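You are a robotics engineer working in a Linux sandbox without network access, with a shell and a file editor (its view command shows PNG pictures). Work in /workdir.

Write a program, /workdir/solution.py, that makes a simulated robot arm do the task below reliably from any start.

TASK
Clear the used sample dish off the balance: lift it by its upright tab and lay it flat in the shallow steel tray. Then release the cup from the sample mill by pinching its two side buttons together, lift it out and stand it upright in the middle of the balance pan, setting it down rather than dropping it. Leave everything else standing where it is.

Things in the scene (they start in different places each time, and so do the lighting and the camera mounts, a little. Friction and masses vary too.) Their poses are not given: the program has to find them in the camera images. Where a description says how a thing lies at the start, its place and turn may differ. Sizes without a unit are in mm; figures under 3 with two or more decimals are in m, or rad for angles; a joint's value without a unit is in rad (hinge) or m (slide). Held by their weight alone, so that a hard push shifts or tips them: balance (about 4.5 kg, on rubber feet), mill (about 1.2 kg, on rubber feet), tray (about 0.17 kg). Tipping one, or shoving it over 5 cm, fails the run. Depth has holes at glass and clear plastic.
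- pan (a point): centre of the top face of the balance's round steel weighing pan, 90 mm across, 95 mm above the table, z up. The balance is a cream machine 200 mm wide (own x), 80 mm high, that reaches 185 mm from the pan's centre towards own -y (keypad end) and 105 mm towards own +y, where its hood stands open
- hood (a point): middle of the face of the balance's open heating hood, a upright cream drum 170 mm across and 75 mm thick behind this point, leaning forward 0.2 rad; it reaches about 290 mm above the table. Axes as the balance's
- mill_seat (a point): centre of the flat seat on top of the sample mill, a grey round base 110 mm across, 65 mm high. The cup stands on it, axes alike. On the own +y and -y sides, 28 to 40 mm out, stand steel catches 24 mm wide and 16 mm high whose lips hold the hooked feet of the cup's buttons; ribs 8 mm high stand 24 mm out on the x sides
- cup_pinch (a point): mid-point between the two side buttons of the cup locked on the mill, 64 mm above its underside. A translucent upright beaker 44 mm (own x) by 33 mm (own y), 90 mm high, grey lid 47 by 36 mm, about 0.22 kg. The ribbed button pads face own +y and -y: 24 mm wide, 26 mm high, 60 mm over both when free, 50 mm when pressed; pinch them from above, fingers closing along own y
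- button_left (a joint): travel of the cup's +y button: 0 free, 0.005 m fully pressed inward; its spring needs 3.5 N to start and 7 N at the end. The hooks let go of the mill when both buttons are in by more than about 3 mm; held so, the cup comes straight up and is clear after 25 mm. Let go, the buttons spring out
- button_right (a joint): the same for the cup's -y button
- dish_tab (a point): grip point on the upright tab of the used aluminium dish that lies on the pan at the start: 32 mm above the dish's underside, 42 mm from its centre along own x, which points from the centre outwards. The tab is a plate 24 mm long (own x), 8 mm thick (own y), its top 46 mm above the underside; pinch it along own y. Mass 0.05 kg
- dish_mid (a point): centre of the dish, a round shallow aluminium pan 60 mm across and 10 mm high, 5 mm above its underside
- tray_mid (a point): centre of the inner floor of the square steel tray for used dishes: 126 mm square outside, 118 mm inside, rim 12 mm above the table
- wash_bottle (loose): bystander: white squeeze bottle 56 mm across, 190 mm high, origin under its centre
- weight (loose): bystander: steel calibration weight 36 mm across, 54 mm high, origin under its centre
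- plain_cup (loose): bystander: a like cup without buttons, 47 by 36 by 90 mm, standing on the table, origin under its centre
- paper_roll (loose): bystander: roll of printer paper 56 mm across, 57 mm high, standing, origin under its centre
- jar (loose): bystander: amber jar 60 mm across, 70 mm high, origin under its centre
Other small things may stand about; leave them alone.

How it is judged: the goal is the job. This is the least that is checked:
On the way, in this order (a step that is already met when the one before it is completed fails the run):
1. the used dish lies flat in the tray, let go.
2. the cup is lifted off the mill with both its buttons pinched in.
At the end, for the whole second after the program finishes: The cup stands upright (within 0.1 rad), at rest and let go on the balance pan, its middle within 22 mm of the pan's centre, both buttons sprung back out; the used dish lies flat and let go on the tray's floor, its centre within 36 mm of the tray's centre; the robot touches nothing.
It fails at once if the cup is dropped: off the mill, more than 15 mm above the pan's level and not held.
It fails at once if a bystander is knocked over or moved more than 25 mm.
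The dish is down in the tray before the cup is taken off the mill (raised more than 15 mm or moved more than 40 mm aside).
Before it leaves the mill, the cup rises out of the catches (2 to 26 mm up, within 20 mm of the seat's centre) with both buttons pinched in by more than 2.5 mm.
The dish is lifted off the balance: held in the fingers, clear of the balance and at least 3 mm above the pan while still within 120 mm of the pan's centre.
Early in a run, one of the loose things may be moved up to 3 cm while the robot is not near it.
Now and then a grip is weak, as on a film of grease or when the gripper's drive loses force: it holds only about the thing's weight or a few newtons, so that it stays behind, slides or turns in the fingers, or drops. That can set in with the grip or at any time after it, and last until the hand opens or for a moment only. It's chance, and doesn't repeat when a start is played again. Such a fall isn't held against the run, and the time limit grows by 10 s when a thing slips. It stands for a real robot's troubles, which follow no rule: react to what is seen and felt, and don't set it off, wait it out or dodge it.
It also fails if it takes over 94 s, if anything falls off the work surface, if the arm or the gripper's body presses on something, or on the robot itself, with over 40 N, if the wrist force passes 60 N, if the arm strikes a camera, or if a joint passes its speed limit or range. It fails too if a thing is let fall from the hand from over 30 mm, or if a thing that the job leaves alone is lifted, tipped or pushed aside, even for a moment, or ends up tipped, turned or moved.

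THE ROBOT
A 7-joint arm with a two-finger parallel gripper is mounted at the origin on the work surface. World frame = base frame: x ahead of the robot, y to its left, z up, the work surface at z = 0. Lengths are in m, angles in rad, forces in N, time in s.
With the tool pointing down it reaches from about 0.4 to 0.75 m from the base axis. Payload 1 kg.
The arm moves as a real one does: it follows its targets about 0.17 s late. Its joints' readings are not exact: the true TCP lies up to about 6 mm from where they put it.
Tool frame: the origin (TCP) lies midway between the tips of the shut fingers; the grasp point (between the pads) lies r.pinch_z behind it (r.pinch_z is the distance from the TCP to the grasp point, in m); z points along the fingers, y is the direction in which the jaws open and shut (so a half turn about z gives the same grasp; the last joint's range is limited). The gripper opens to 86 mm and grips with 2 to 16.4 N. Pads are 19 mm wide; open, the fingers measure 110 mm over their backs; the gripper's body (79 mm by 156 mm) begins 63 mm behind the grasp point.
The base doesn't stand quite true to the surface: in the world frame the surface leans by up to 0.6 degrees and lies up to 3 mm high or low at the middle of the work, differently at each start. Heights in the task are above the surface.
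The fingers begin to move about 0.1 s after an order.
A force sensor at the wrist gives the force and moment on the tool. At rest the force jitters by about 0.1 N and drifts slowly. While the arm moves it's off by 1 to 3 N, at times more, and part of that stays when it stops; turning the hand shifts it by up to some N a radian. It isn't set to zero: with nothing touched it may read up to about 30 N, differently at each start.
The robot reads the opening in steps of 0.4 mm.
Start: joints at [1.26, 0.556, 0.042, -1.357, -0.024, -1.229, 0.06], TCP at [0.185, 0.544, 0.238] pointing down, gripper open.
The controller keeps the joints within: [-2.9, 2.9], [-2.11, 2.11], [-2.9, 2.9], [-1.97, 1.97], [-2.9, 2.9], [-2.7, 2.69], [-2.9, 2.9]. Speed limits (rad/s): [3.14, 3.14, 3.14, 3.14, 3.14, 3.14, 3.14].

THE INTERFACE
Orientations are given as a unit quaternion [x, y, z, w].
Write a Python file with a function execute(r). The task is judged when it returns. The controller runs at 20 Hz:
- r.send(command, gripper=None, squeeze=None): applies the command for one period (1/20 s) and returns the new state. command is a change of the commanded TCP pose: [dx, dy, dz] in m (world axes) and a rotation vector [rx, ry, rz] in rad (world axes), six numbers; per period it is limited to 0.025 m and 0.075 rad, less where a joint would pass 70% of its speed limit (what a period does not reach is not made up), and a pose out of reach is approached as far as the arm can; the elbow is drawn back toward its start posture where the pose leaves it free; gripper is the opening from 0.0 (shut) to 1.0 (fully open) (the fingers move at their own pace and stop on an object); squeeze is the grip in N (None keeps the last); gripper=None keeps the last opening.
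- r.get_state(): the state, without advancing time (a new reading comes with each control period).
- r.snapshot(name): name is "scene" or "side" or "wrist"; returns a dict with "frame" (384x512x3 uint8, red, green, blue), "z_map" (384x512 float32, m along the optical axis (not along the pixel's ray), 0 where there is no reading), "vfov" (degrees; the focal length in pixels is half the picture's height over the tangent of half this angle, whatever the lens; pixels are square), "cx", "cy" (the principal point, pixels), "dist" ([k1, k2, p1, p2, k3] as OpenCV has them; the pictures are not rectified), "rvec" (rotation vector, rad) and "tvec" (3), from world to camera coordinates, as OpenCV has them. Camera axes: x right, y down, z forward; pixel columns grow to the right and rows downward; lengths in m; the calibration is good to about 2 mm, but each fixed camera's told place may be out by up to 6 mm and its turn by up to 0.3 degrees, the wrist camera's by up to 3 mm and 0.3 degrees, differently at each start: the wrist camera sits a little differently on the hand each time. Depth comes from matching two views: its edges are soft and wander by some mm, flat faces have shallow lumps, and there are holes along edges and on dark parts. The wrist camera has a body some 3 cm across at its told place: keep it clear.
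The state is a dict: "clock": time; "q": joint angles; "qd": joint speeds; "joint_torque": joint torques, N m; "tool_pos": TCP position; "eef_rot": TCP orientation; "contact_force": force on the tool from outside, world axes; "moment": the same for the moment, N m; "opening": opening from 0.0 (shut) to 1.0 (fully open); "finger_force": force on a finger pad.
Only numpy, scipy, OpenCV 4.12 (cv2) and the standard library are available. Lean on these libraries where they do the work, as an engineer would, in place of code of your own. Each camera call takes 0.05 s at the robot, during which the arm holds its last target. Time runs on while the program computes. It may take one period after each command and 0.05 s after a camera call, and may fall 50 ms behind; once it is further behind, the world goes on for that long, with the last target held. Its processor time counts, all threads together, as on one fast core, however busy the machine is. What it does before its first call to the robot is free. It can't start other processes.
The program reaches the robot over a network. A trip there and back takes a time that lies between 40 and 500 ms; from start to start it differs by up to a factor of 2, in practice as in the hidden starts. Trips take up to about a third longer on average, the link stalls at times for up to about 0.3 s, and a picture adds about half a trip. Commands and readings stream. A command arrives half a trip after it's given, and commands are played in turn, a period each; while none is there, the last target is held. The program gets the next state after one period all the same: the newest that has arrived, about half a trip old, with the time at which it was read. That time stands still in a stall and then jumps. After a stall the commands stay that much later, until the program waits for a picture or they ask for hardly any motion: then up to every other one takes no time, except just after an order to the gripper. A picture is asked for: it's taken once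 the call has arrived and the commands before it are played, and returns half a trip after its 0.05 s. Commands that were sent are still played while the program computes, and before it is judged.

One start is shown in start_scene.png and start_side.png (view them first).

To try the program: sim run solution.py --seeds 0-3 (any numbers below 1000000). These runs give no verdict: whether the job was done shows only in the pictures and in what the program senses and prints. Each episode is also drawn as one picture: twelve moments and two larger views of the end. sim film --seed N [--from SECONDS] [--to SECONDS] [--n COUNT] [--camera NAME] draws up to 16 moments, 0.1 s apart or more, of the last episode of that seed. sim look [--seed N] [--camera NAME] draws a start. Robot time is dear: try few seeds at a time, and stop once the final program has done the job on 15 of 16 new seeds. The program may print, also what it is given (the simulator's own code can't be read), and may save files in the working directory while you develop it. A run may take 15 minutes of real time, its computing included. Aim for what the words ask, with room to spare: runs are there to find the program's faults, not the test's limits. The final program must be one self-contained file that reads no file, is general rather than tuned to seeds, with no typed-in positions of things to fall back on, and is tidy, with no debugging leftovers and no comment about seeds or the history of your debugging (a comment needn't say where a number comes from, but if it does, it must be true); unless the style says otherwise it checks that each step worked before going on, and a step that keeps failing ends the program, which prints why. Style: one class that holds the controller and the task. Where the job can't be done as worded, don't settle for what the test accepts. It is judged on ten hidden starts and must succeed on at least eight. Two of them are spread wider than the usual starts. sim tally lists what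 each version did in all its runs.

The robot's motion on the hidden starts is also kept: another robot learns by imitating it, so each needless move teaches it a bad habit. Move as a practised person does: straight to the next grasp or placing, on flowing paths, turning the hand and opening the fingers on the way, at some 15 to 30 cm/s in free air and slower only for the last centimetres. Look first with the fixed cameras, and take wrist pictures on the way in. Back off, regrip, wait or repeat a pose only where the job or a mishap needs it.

View /workdir/start_scene.png

View /workdir/start_side.png

```bash
cd /workdir; ls -la; sim --help; nproc; python3 -c "import numpy,scipy,cv2;print(numpy.__version__,scipy.__version__,cv2.__version__)"; python3 -c "import matplotlib"
```

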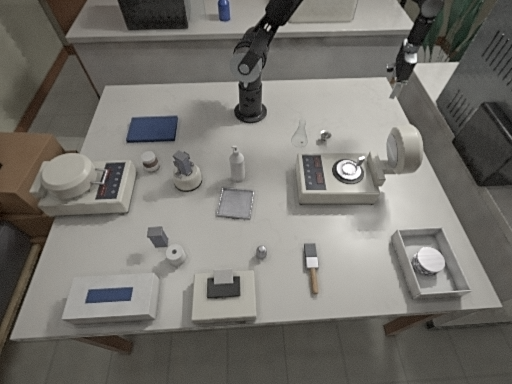

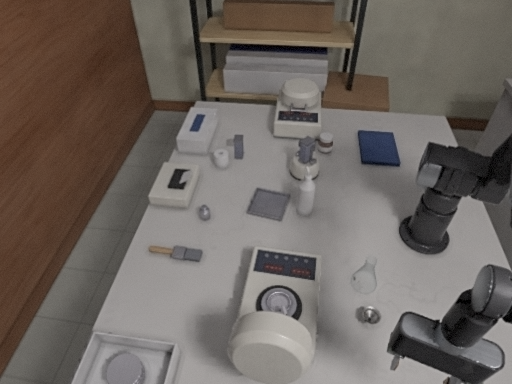

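```text
total 528
drwxr-xr-x  3 agent agent   4096 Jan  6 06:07 .
drwxr-xr-x 23 root  root    4096 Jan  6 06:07 ..
drwxr-xr-x  2 agent agent   4096 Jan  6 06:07 pics
-rw-r--r--  1 agent agent 265645 Jan  1  1970 start_scene.png
-rw-r--r--  1 agent agent 258771 Jan  1  1970 start_side.png
usage: sim [-h] {run,look,film,tally} ...

positional arguments:
  {run,look,film,tally}

options:
  -h, --help            show this help message and exit
4
2.3.5 1.16.1 4.12.0
Traceback (most recent call last):
  File "<string>", line 1, in <module>
    import matplotlib
ModuleNotFoundError: No module named 'matplotlib'
```

```bash
cd /workdir; for c in run look film tally; do sim $c --help; done; ls pics; for s in 1 2 3 4; do sim look --seed $s; done; sim look --seed 1 --camera wrist
```

```text
usage: sim run [-h] [--seeds SEEDS] [--film] program

positional arguments:
  program

options:
  -h, --help     show this help message and exit
  --seeds SEEDS
  --film
usage: sim look [-h] [--seed SEED] [--camera CAMERA]

options:
  -h, --help       show this help message and exit
  --seed SEED
  --camera CAMERA
usage: sim film [-h] [--seed SEED] [--from START] [--to STOP] [--n N]
                [--camera CAMERA]

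options:
  -h, --help       show this help message and exit
  --seed SEED
  --from START
  --to STOP
  --n N
  --camera CAMERA
usage: sim tally [-h] [program]

positional arguments:
  program

options:
  -h, --help  show this help message and exit
picture: /workdir/pics/look_1.png
picture: /workdir/pics/look_2.png
picture: /workdir/pics/look_3.png
picture: /workdir/pics/look_4.png
picture: /workdir/pics/look_5.png
```

```bash
cd /workdir; for s in 5 6 7 8; do sim look --seed $s; done; python3 -c "
import cv2,numpy as np
ims=[cv2.imread(f'pics/look_{i}.png') for i in range(1,10)]
print([i.shape for i in ims])
"
```

View /workdir/pics/look_1.png

View /workdir/pics/look_5.png

```text
picture: /workdir/pics/look_6.png
picture: /workdir/pics/look_7.png
picture: /workdir/pics/look_8.png
picture: /workdir/pics/look_9.png
[(384, 512, 3), (384, 512, 3), (384, 512, 3), (384, 512, 3), (384, 512, 3), (384, 512, 3), (384, 512, 3), (384, 512, 3), (384, 512, 3)]
```

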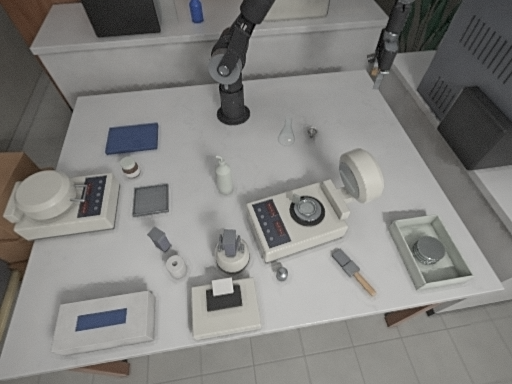

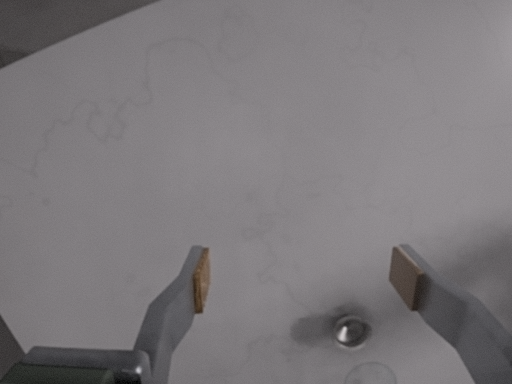

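```bash
cd /workdir; python3 -c "
import cv2,numpy as np
ims=[cv2.imread(f'pics/look_{i}.png') for i in [2,3,4,6,7,8,9,1]]
cv2.imwrite('m.png',np.vstack([np.hstack(ims[:3]),np.hstack(ims[3:6]),np.hstack(ims[6:]+[ims[0]*0])]))
"
cat > probe.py <<'E'
import pickle,time,numpy as np
def execute(r):
    out={}
    s=r.get_state(); print(s, r.pinch_z, [a for a in dir(r) if not a.startswith('_')])
    for n in ['scene','side','wrist','scene','side']:
        d=r.snapshot(n); out.setdefault(n,[]).append(d); print(n,r.get_state()['clock'],{k:v for k,v in d.items() if k not in('frame','z_map')})
    out['s']=r.get_state()
    pickle.dump(out,open('/workdir/data/p_%d.pkl'%(time.time()*1000),'wb'))
E
mkdir -p data; sim run probe.py --seeds 0-1; ls data
```

View /workdir/m.png

```text
seed 0: ran (2.38 s)
  peaks (forces smoothed over 0.04 s; joint_speed as a share of its limit): {'wrist_N': 0.14, 'joint_speed': 0.0}
  printed:
    {'clock': 0.0, 'q': array([ 1.2595276 ,  0.55586644,  0.04359374, -1.35714004, -0.02160988,
           -1.22930702,  0.06033145]), 'qd': array([-0.00701618, -0.00132775, -0.00464047,  0.00122134, -0.00127058,
            0.00199331,  0.00031658]), 'joint_torque': array([-1.56699031e-01, -4.02360659e+01, -1.70663249e+00,  1.25315181e+01,
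           -6.38799869e-01, -2.94331835e-02,  6.33195738e-02]), 'tool_pos': array([0.18390733, 0.54475851, 0.23820943]), 'eef_rot': array([ 0.81286672,  0.58244823, -0.0009099 , -0.00096018]), 'contact_force': array([  6.24950497,  12.06010296, -20.20376912]), 'moment': array([ 0.30366424, -0.37921892, -0.13387685]), 'finger_force': 0.0, 'opening': 0.9988543371522095} 0.0115 ['Unreachable', 'get_state', 'pinch_z', 'send', 'snapshot']
    scene 0.15 {'vfov': 66.70390485759893, 'cx': 258.4806746807051, 'cy': 192.77870814981608, 'dist': array([-0.00308957,  0.        ,  0.        ,  0.        ,  0.        ]), 'rvec': array([ 1.97224358,  1.77594526, -0.52028675]), 'tvec': array([-0.08168664, -0.38529441,  1.39576892])}
    side 0.375 {'vfov': 55.04284073631345, 'cx': 250.84448270199883, 'cy': 188.03959091599816, 'dist': array([-0.05453519,  0.        ,  0.        ,  0.        ,  0.        ]), 'rvec': array([ 0.25557746, -2.84517255,  1.1748747 ]), 'tvec': array([0.55683921, 0.1637272 , 1.17936562])}
    wrist 0.575 {'vfov': 58.980211236645395, 'cx': 258.74090653504607, 'cy': 196.11832270798078, 'dist': array([-0.08609345,  0.        ,  0.        ,  0.        ,  0.        ]), 'rvec': array([-2.82675235,  0.46548329,  0.06919909]), 'tvec': array([0.02297111, 0.51579508, 0.54724519])}
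    scene 0.8083 {'vfov': 66.70390485759893, 'cx': 258.4806746807051, 'cy': 192.77870814981608, 'dist': array([-0.00308957,  0.        ,  0.        ,  0.        ,  0.        ]), 'rvec': array([ 1.97224358,  1.77594526, -0.52028675]), 'tvec': array([-0.08168664, -0.38529441,  1.39576892])}
    side 1.0167 {'vfov': 55.04284073631345, 'cx': 250.84448270199883, 'cy': 188.03959091599816, 'dist': array([-0.05453519,  0.        ,  0.        ,  0.        ,  0.        ]), 'rvec': array([ 0.25557746, -2.84517255,  1.1748747 ]), 'tvec': array([0.55683921, 0.1637272 , 1.17936562])}
seed 1: ran (2.9 s)
  peaks (forces smoothed over 0.04 s; joint_speed as a share of its limit): {'wrist_N': 0.12, 'joint_speed': 0.0}
  printed:
    {'clock': 0.0, 'q': array([ 1.25976037,  0.55588327,  0.04362545, -1.35716064, -0.02154225,
           -1.22931502,  0.06029327]), 'qd': array([-0.00745473, -0.00059416, -0.00199352,  0.00373443, -0.00212464,
           -0.00046256,  0.00116449]), 'joint_torque': array([-3.14523812e-01, -3.99340723e+01, -1.71215341e+00,  1.26599058e+01,
           -5.90893261e-01,  1.20524407e-02,  6.21844108e-02]), 'tool_pos': array([0.18374323, 0.54480159, 0.23818834]), 'eef_rot': array([ 0.81278639,  0.58256023, -0.00095299, -0.00097755]), 'contact_force': array([  1.8093634 , -11.46262945,  -5.20888105]), 'moment': array([-0.1286065 ,  0.03403298, -0.13202527]), 'finger_force': 0.0, 'opening': 0.9988543371522095} 0.0115 ['Unreachable', 'get_state', 'pinch_z', 'send', 'snapshot']
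    scene 0.225 {'vfov': 66.70390485759893, 'cx': 258.4806746807051, 'cy': 192.77870814981608, 'dist': array([-0.00308957,  0.        ,  0.        ,  0.        ,  0.        ]), 'rvec': array([ 1.99630837,  1.69960841, -0.53178822]), 'tvec': array([-0.12084468, -0.37428938,  1.37415979])}
    side 0.5833 {'vfov': 55.04284073631345, 'cx': 250.84448270199883, 'cy': 188.03959091599816, 'dist': array([-0.05453519,  0.        ,  0.        ,  0.        ,  0.        ]), 'rvec': array([ 0.19377428, -2.84574496,  1.16920468]), 'tvec': array([0.5617375 , 0.13155601, 1.20360934])}
    wrist 0.8583 {'vfov': 58.980211236645395, 'cx': 258.74090653504607, 'cy': 196.11832270798078, 'dist': array([-0.08609345,  0.        ,  0.        ,  0.        ,  0.        ]), 'rvec': array([-2.82676902,  0.4649999 ,  0.06933272]), 'tvec': array([0.02304474, 0.51575703, 0.54726301])}
    scene 1.1917 {'vfov': 66.70390485759893, 'cx': 258.4806746807051, 'cy': 192.77870814981608, 'dist': array([-0.00308957,  0.        ,  0.        ,  0.        ,  0.        ]), 'rvec': array([ 1.99630837,  1.69960841, -0.53178822]), 'tvec': array([-0.12084468, -0.37428938,  1.37415979])}
    side 1.5 {'vfov': 55.04284073631345, 'cx': 250.84448270199883, 'cy': 188.03959091599816, 'dist': array([-0.05453519,  0.        ,  0.        ,  0.        ,  0.        ]), 'rvec': array([ 0.19377428, -2.84574496,  1.16920468]), 'tvec': array([0.5617375 , 0.13155601, 1.20360934])}
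2 run
p_1799215726393.pkl
p_1799215727538.pkl
```

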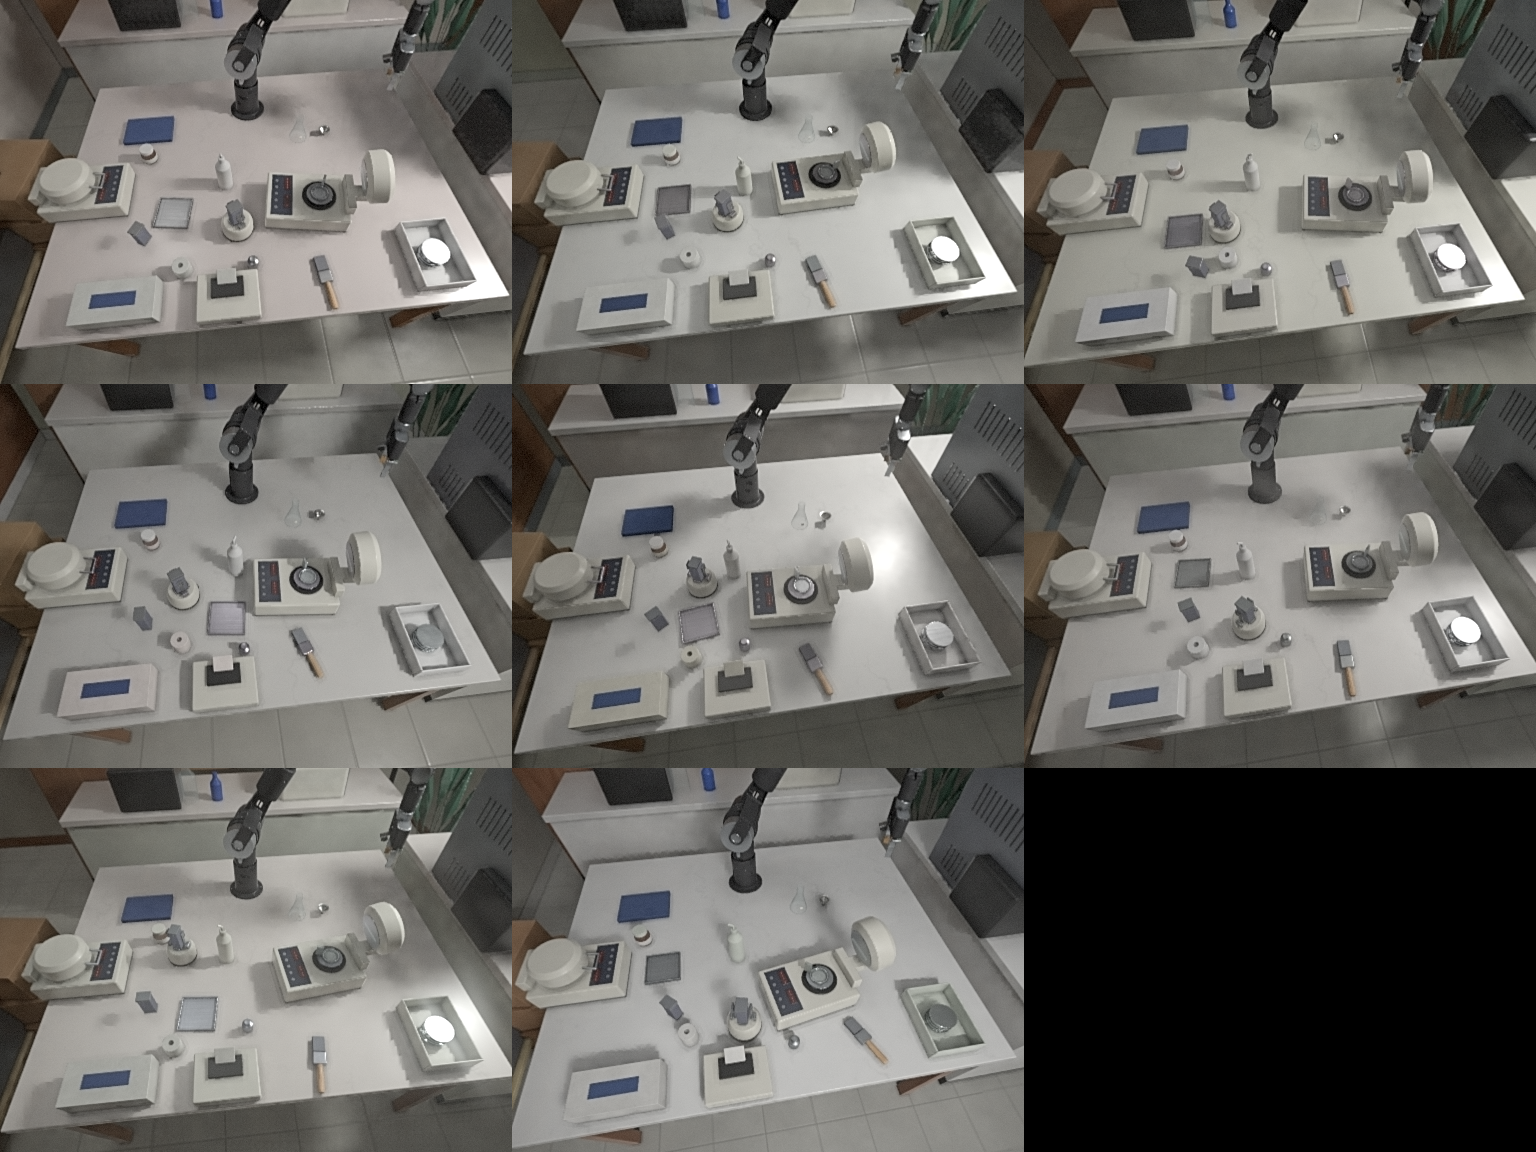

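```bash
cd /workdir; sim run probe.py --seeds 2-7 >/dev/null; cat > util.py <<'E'
import pickle,glob,numpy as np,cv2
from scipy.spatial.transform import Rotation as R
def cloud(d):
    h,w=d['z_map'].shape; f=h/2/np.tan(np.radians(d['vfov'])/2)
    K=np.array([[f,0,d['cx']],[0,f,d['cy']],[0,0,1]])
    u,v=np.meshgrid(np.arange(w),np.arange(h))
    n=cv2.undistortPoints(np.stack([u,v],-1).reshape(-1,1,2).astype(np.float64),K,d['dist']).reshape(h,w,2)
    P=np.dstack([n,np.ones((h,w))])*d['z_map'][...,None]
    Rm=R.from_rotvec(d['rvec']).as_matrix()
    return (P-d['tvec'])@Rm, d['z_map']>0
def top(d,x0=.1,x1=.9,y0=-.5,y1=.6,res=.002,zmin=-.01,zmax=.2,rad=1):
    P,ok=cloud(d); p=P[ok]; c=d['frame'][ok][:,::-1]
    o=np.argsort(p[:,2]); p=p[o]; c=c[o]
    H,W=int((x1-x0)/res),int((y1-y0)/res)
    im=np.zeros((H,W,3),np.uint8); hm=im.copy()
    col=cv2.applyColorMap((np.clip((p[:,2]-zmin)/(zmax-zmin),0,1)*255).astype(np.uint8)[:,None],cv2.COLORMAP_TURBO)[:,0]
    i=((p[:,0]-x0)/res).astype(int); j=((p[:,1]-y0)/res).astype(int)
    for a in range(rad+1):
      for b in range(rad+1):
        m=(i>=0)&(j>=0)&(i+a<H)&(j+b<W)
        im[i[m]+a,j[m]+b]=c[m]; hm[i[m]+a,j[m]+b]=col[m]
    return im,hm
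E
python3 -c "
from util import *
fs=sorted(glob.glob('data/p_*'))
D=pickle.load(open(fs[0],'rb'))
cv2.imwrite('m.png',np.vstack([np.hstack(top(D[n][0],res=.0015)) for n in ['scene','side']]))
for n in ['scene','side','wrist']:
  d=D[n][0];Rm=R.from_rotvec(d['rvec']).as_matrix();c=-Rm.T@d['tvec'];print(n,c,Rm[2])
s=D['s'];Rt=R.from_quat(s['eef_rot']).as_matrix();print(Rt);print(Rt.T@(c-s['tool_pos']),Rt.T@Rm.T)
"
```

View /workdir/m.png

```text
scene [ 1.10042783 -0.06158098  0.91009751] [-0.56651346  0.09645653 -0.81838783]
side [0.44587015 0.82264221 0.95183562] [ 0.10200437 -0.69595583 -0.71080278]
wrist [0.1865911  0.61987516 0.38336891] [-0.09104983 -0.26110747 -0.96100615]
[[ 3.21184682e-01  9.47012944e-01 -2.62354784e-03]
 [ 9.47016574e-01 -3.21183713e-01  7.94112193e-04]
 [-9.06063115e-05 -2.73959996e-03 -9.99996243e-01]]
[ 0.07189182 -0.02175751 -0.14499197] [[ 5.34976741e-04 -9.61033952e-01 -2.76429842e-01]
 [ 9.99999849e-01  4.78755315e-04  2.70869990e-04]
 [-1.27973001e-04 -2.76429945e-01  9.61034063e-01]]
```

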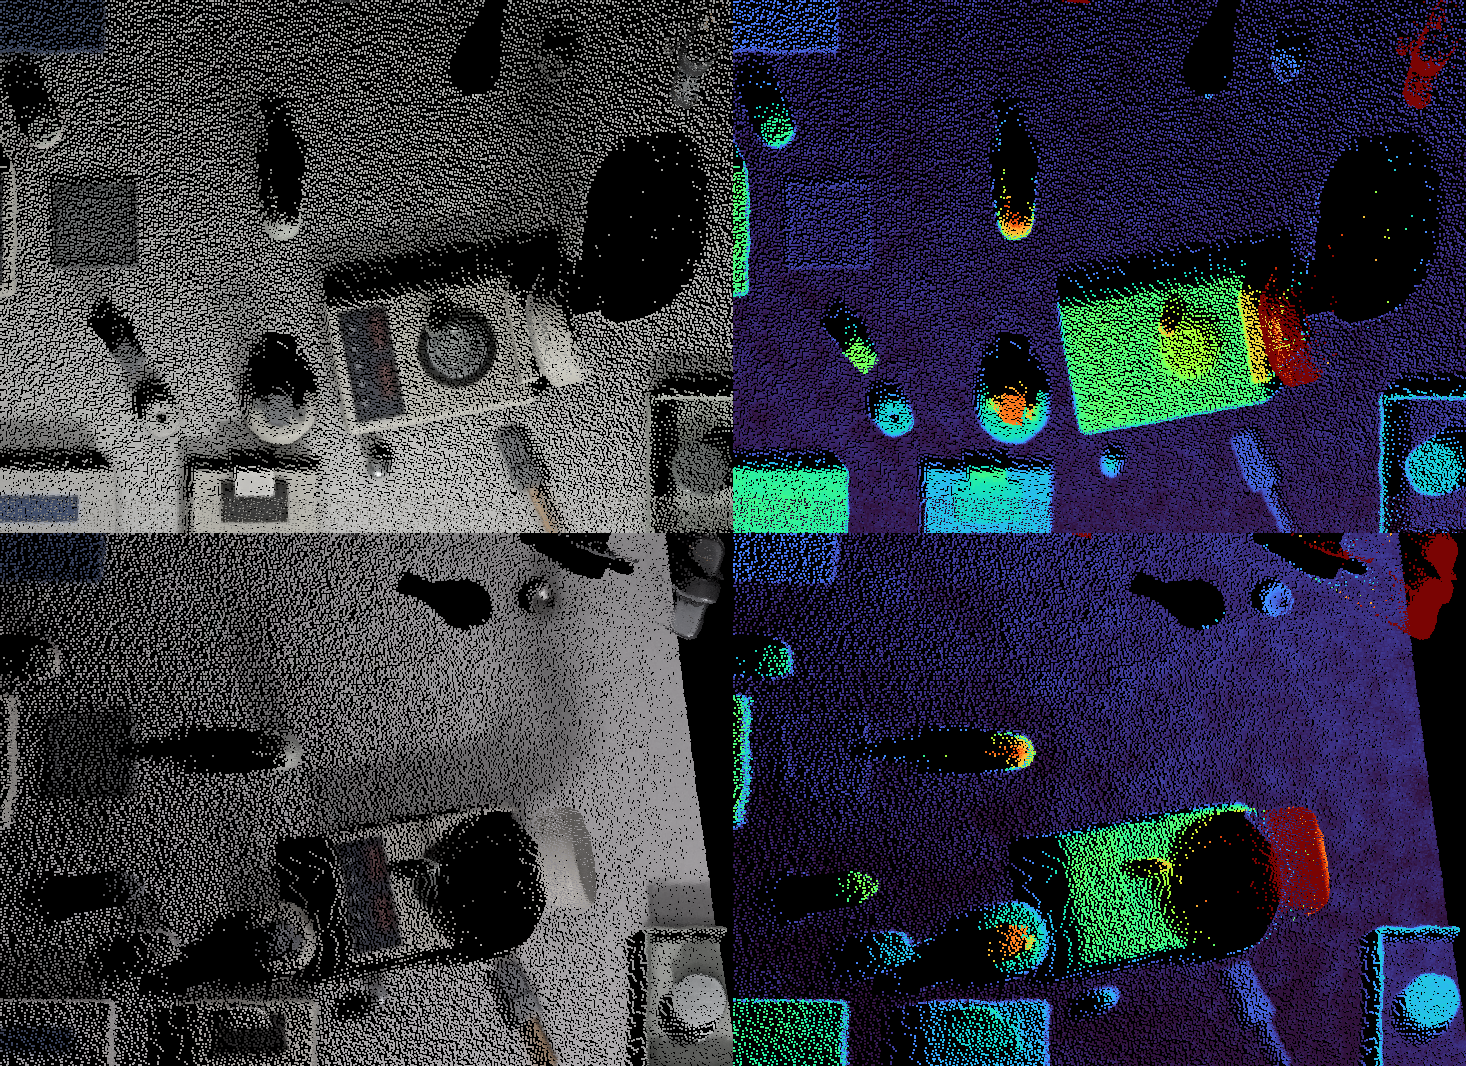

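```bash
cd /workdir; cat > v1.py <<'E'
from util import *
fs=sorted(glob.glob('data/p_*'))
rows=[]
for f in fs:
    D=pickle.load(open(f,'rb'))
    d=D['scene'][0]
    im,hm=top(d,x0=.25,x1=.85,y0=-.4,y1=.55,res=.0025,zmax=.2)
    rows.append(np.hstack([im,hm]))
cv2.imwrite('m.png',np.vstack([np.hstack(rows[i:i+2]) for i in range(0,8,2)]))
D=pickle.load(open(fs[0],'rb'))
a,b=D['scene']; m=(a['z_map']>0)&(b['z_map']>0); print(np.percentile(np.abs(a['z_map']-b['z_map'])[m],[50,90,99]))
cv2.imwrite('m2.png',np.vstack([cv2.resize(D['scene'][0]['frame'][130:300,130:400,::-1],None,fx=4,fy=4,interpolation=cv2.INTER_CUBIC),cv2.resize(D['side'][0]['frame'][150:320,100:370,::-1],None,fx=4,fy=4,interpolation=cv2.INTER_CUBIC)]))
E
python3 v1.py
```

View /workdir/m.png

View /workdir/m2.png

```text
[0.00254619 0.00769979 0.01859534]
```

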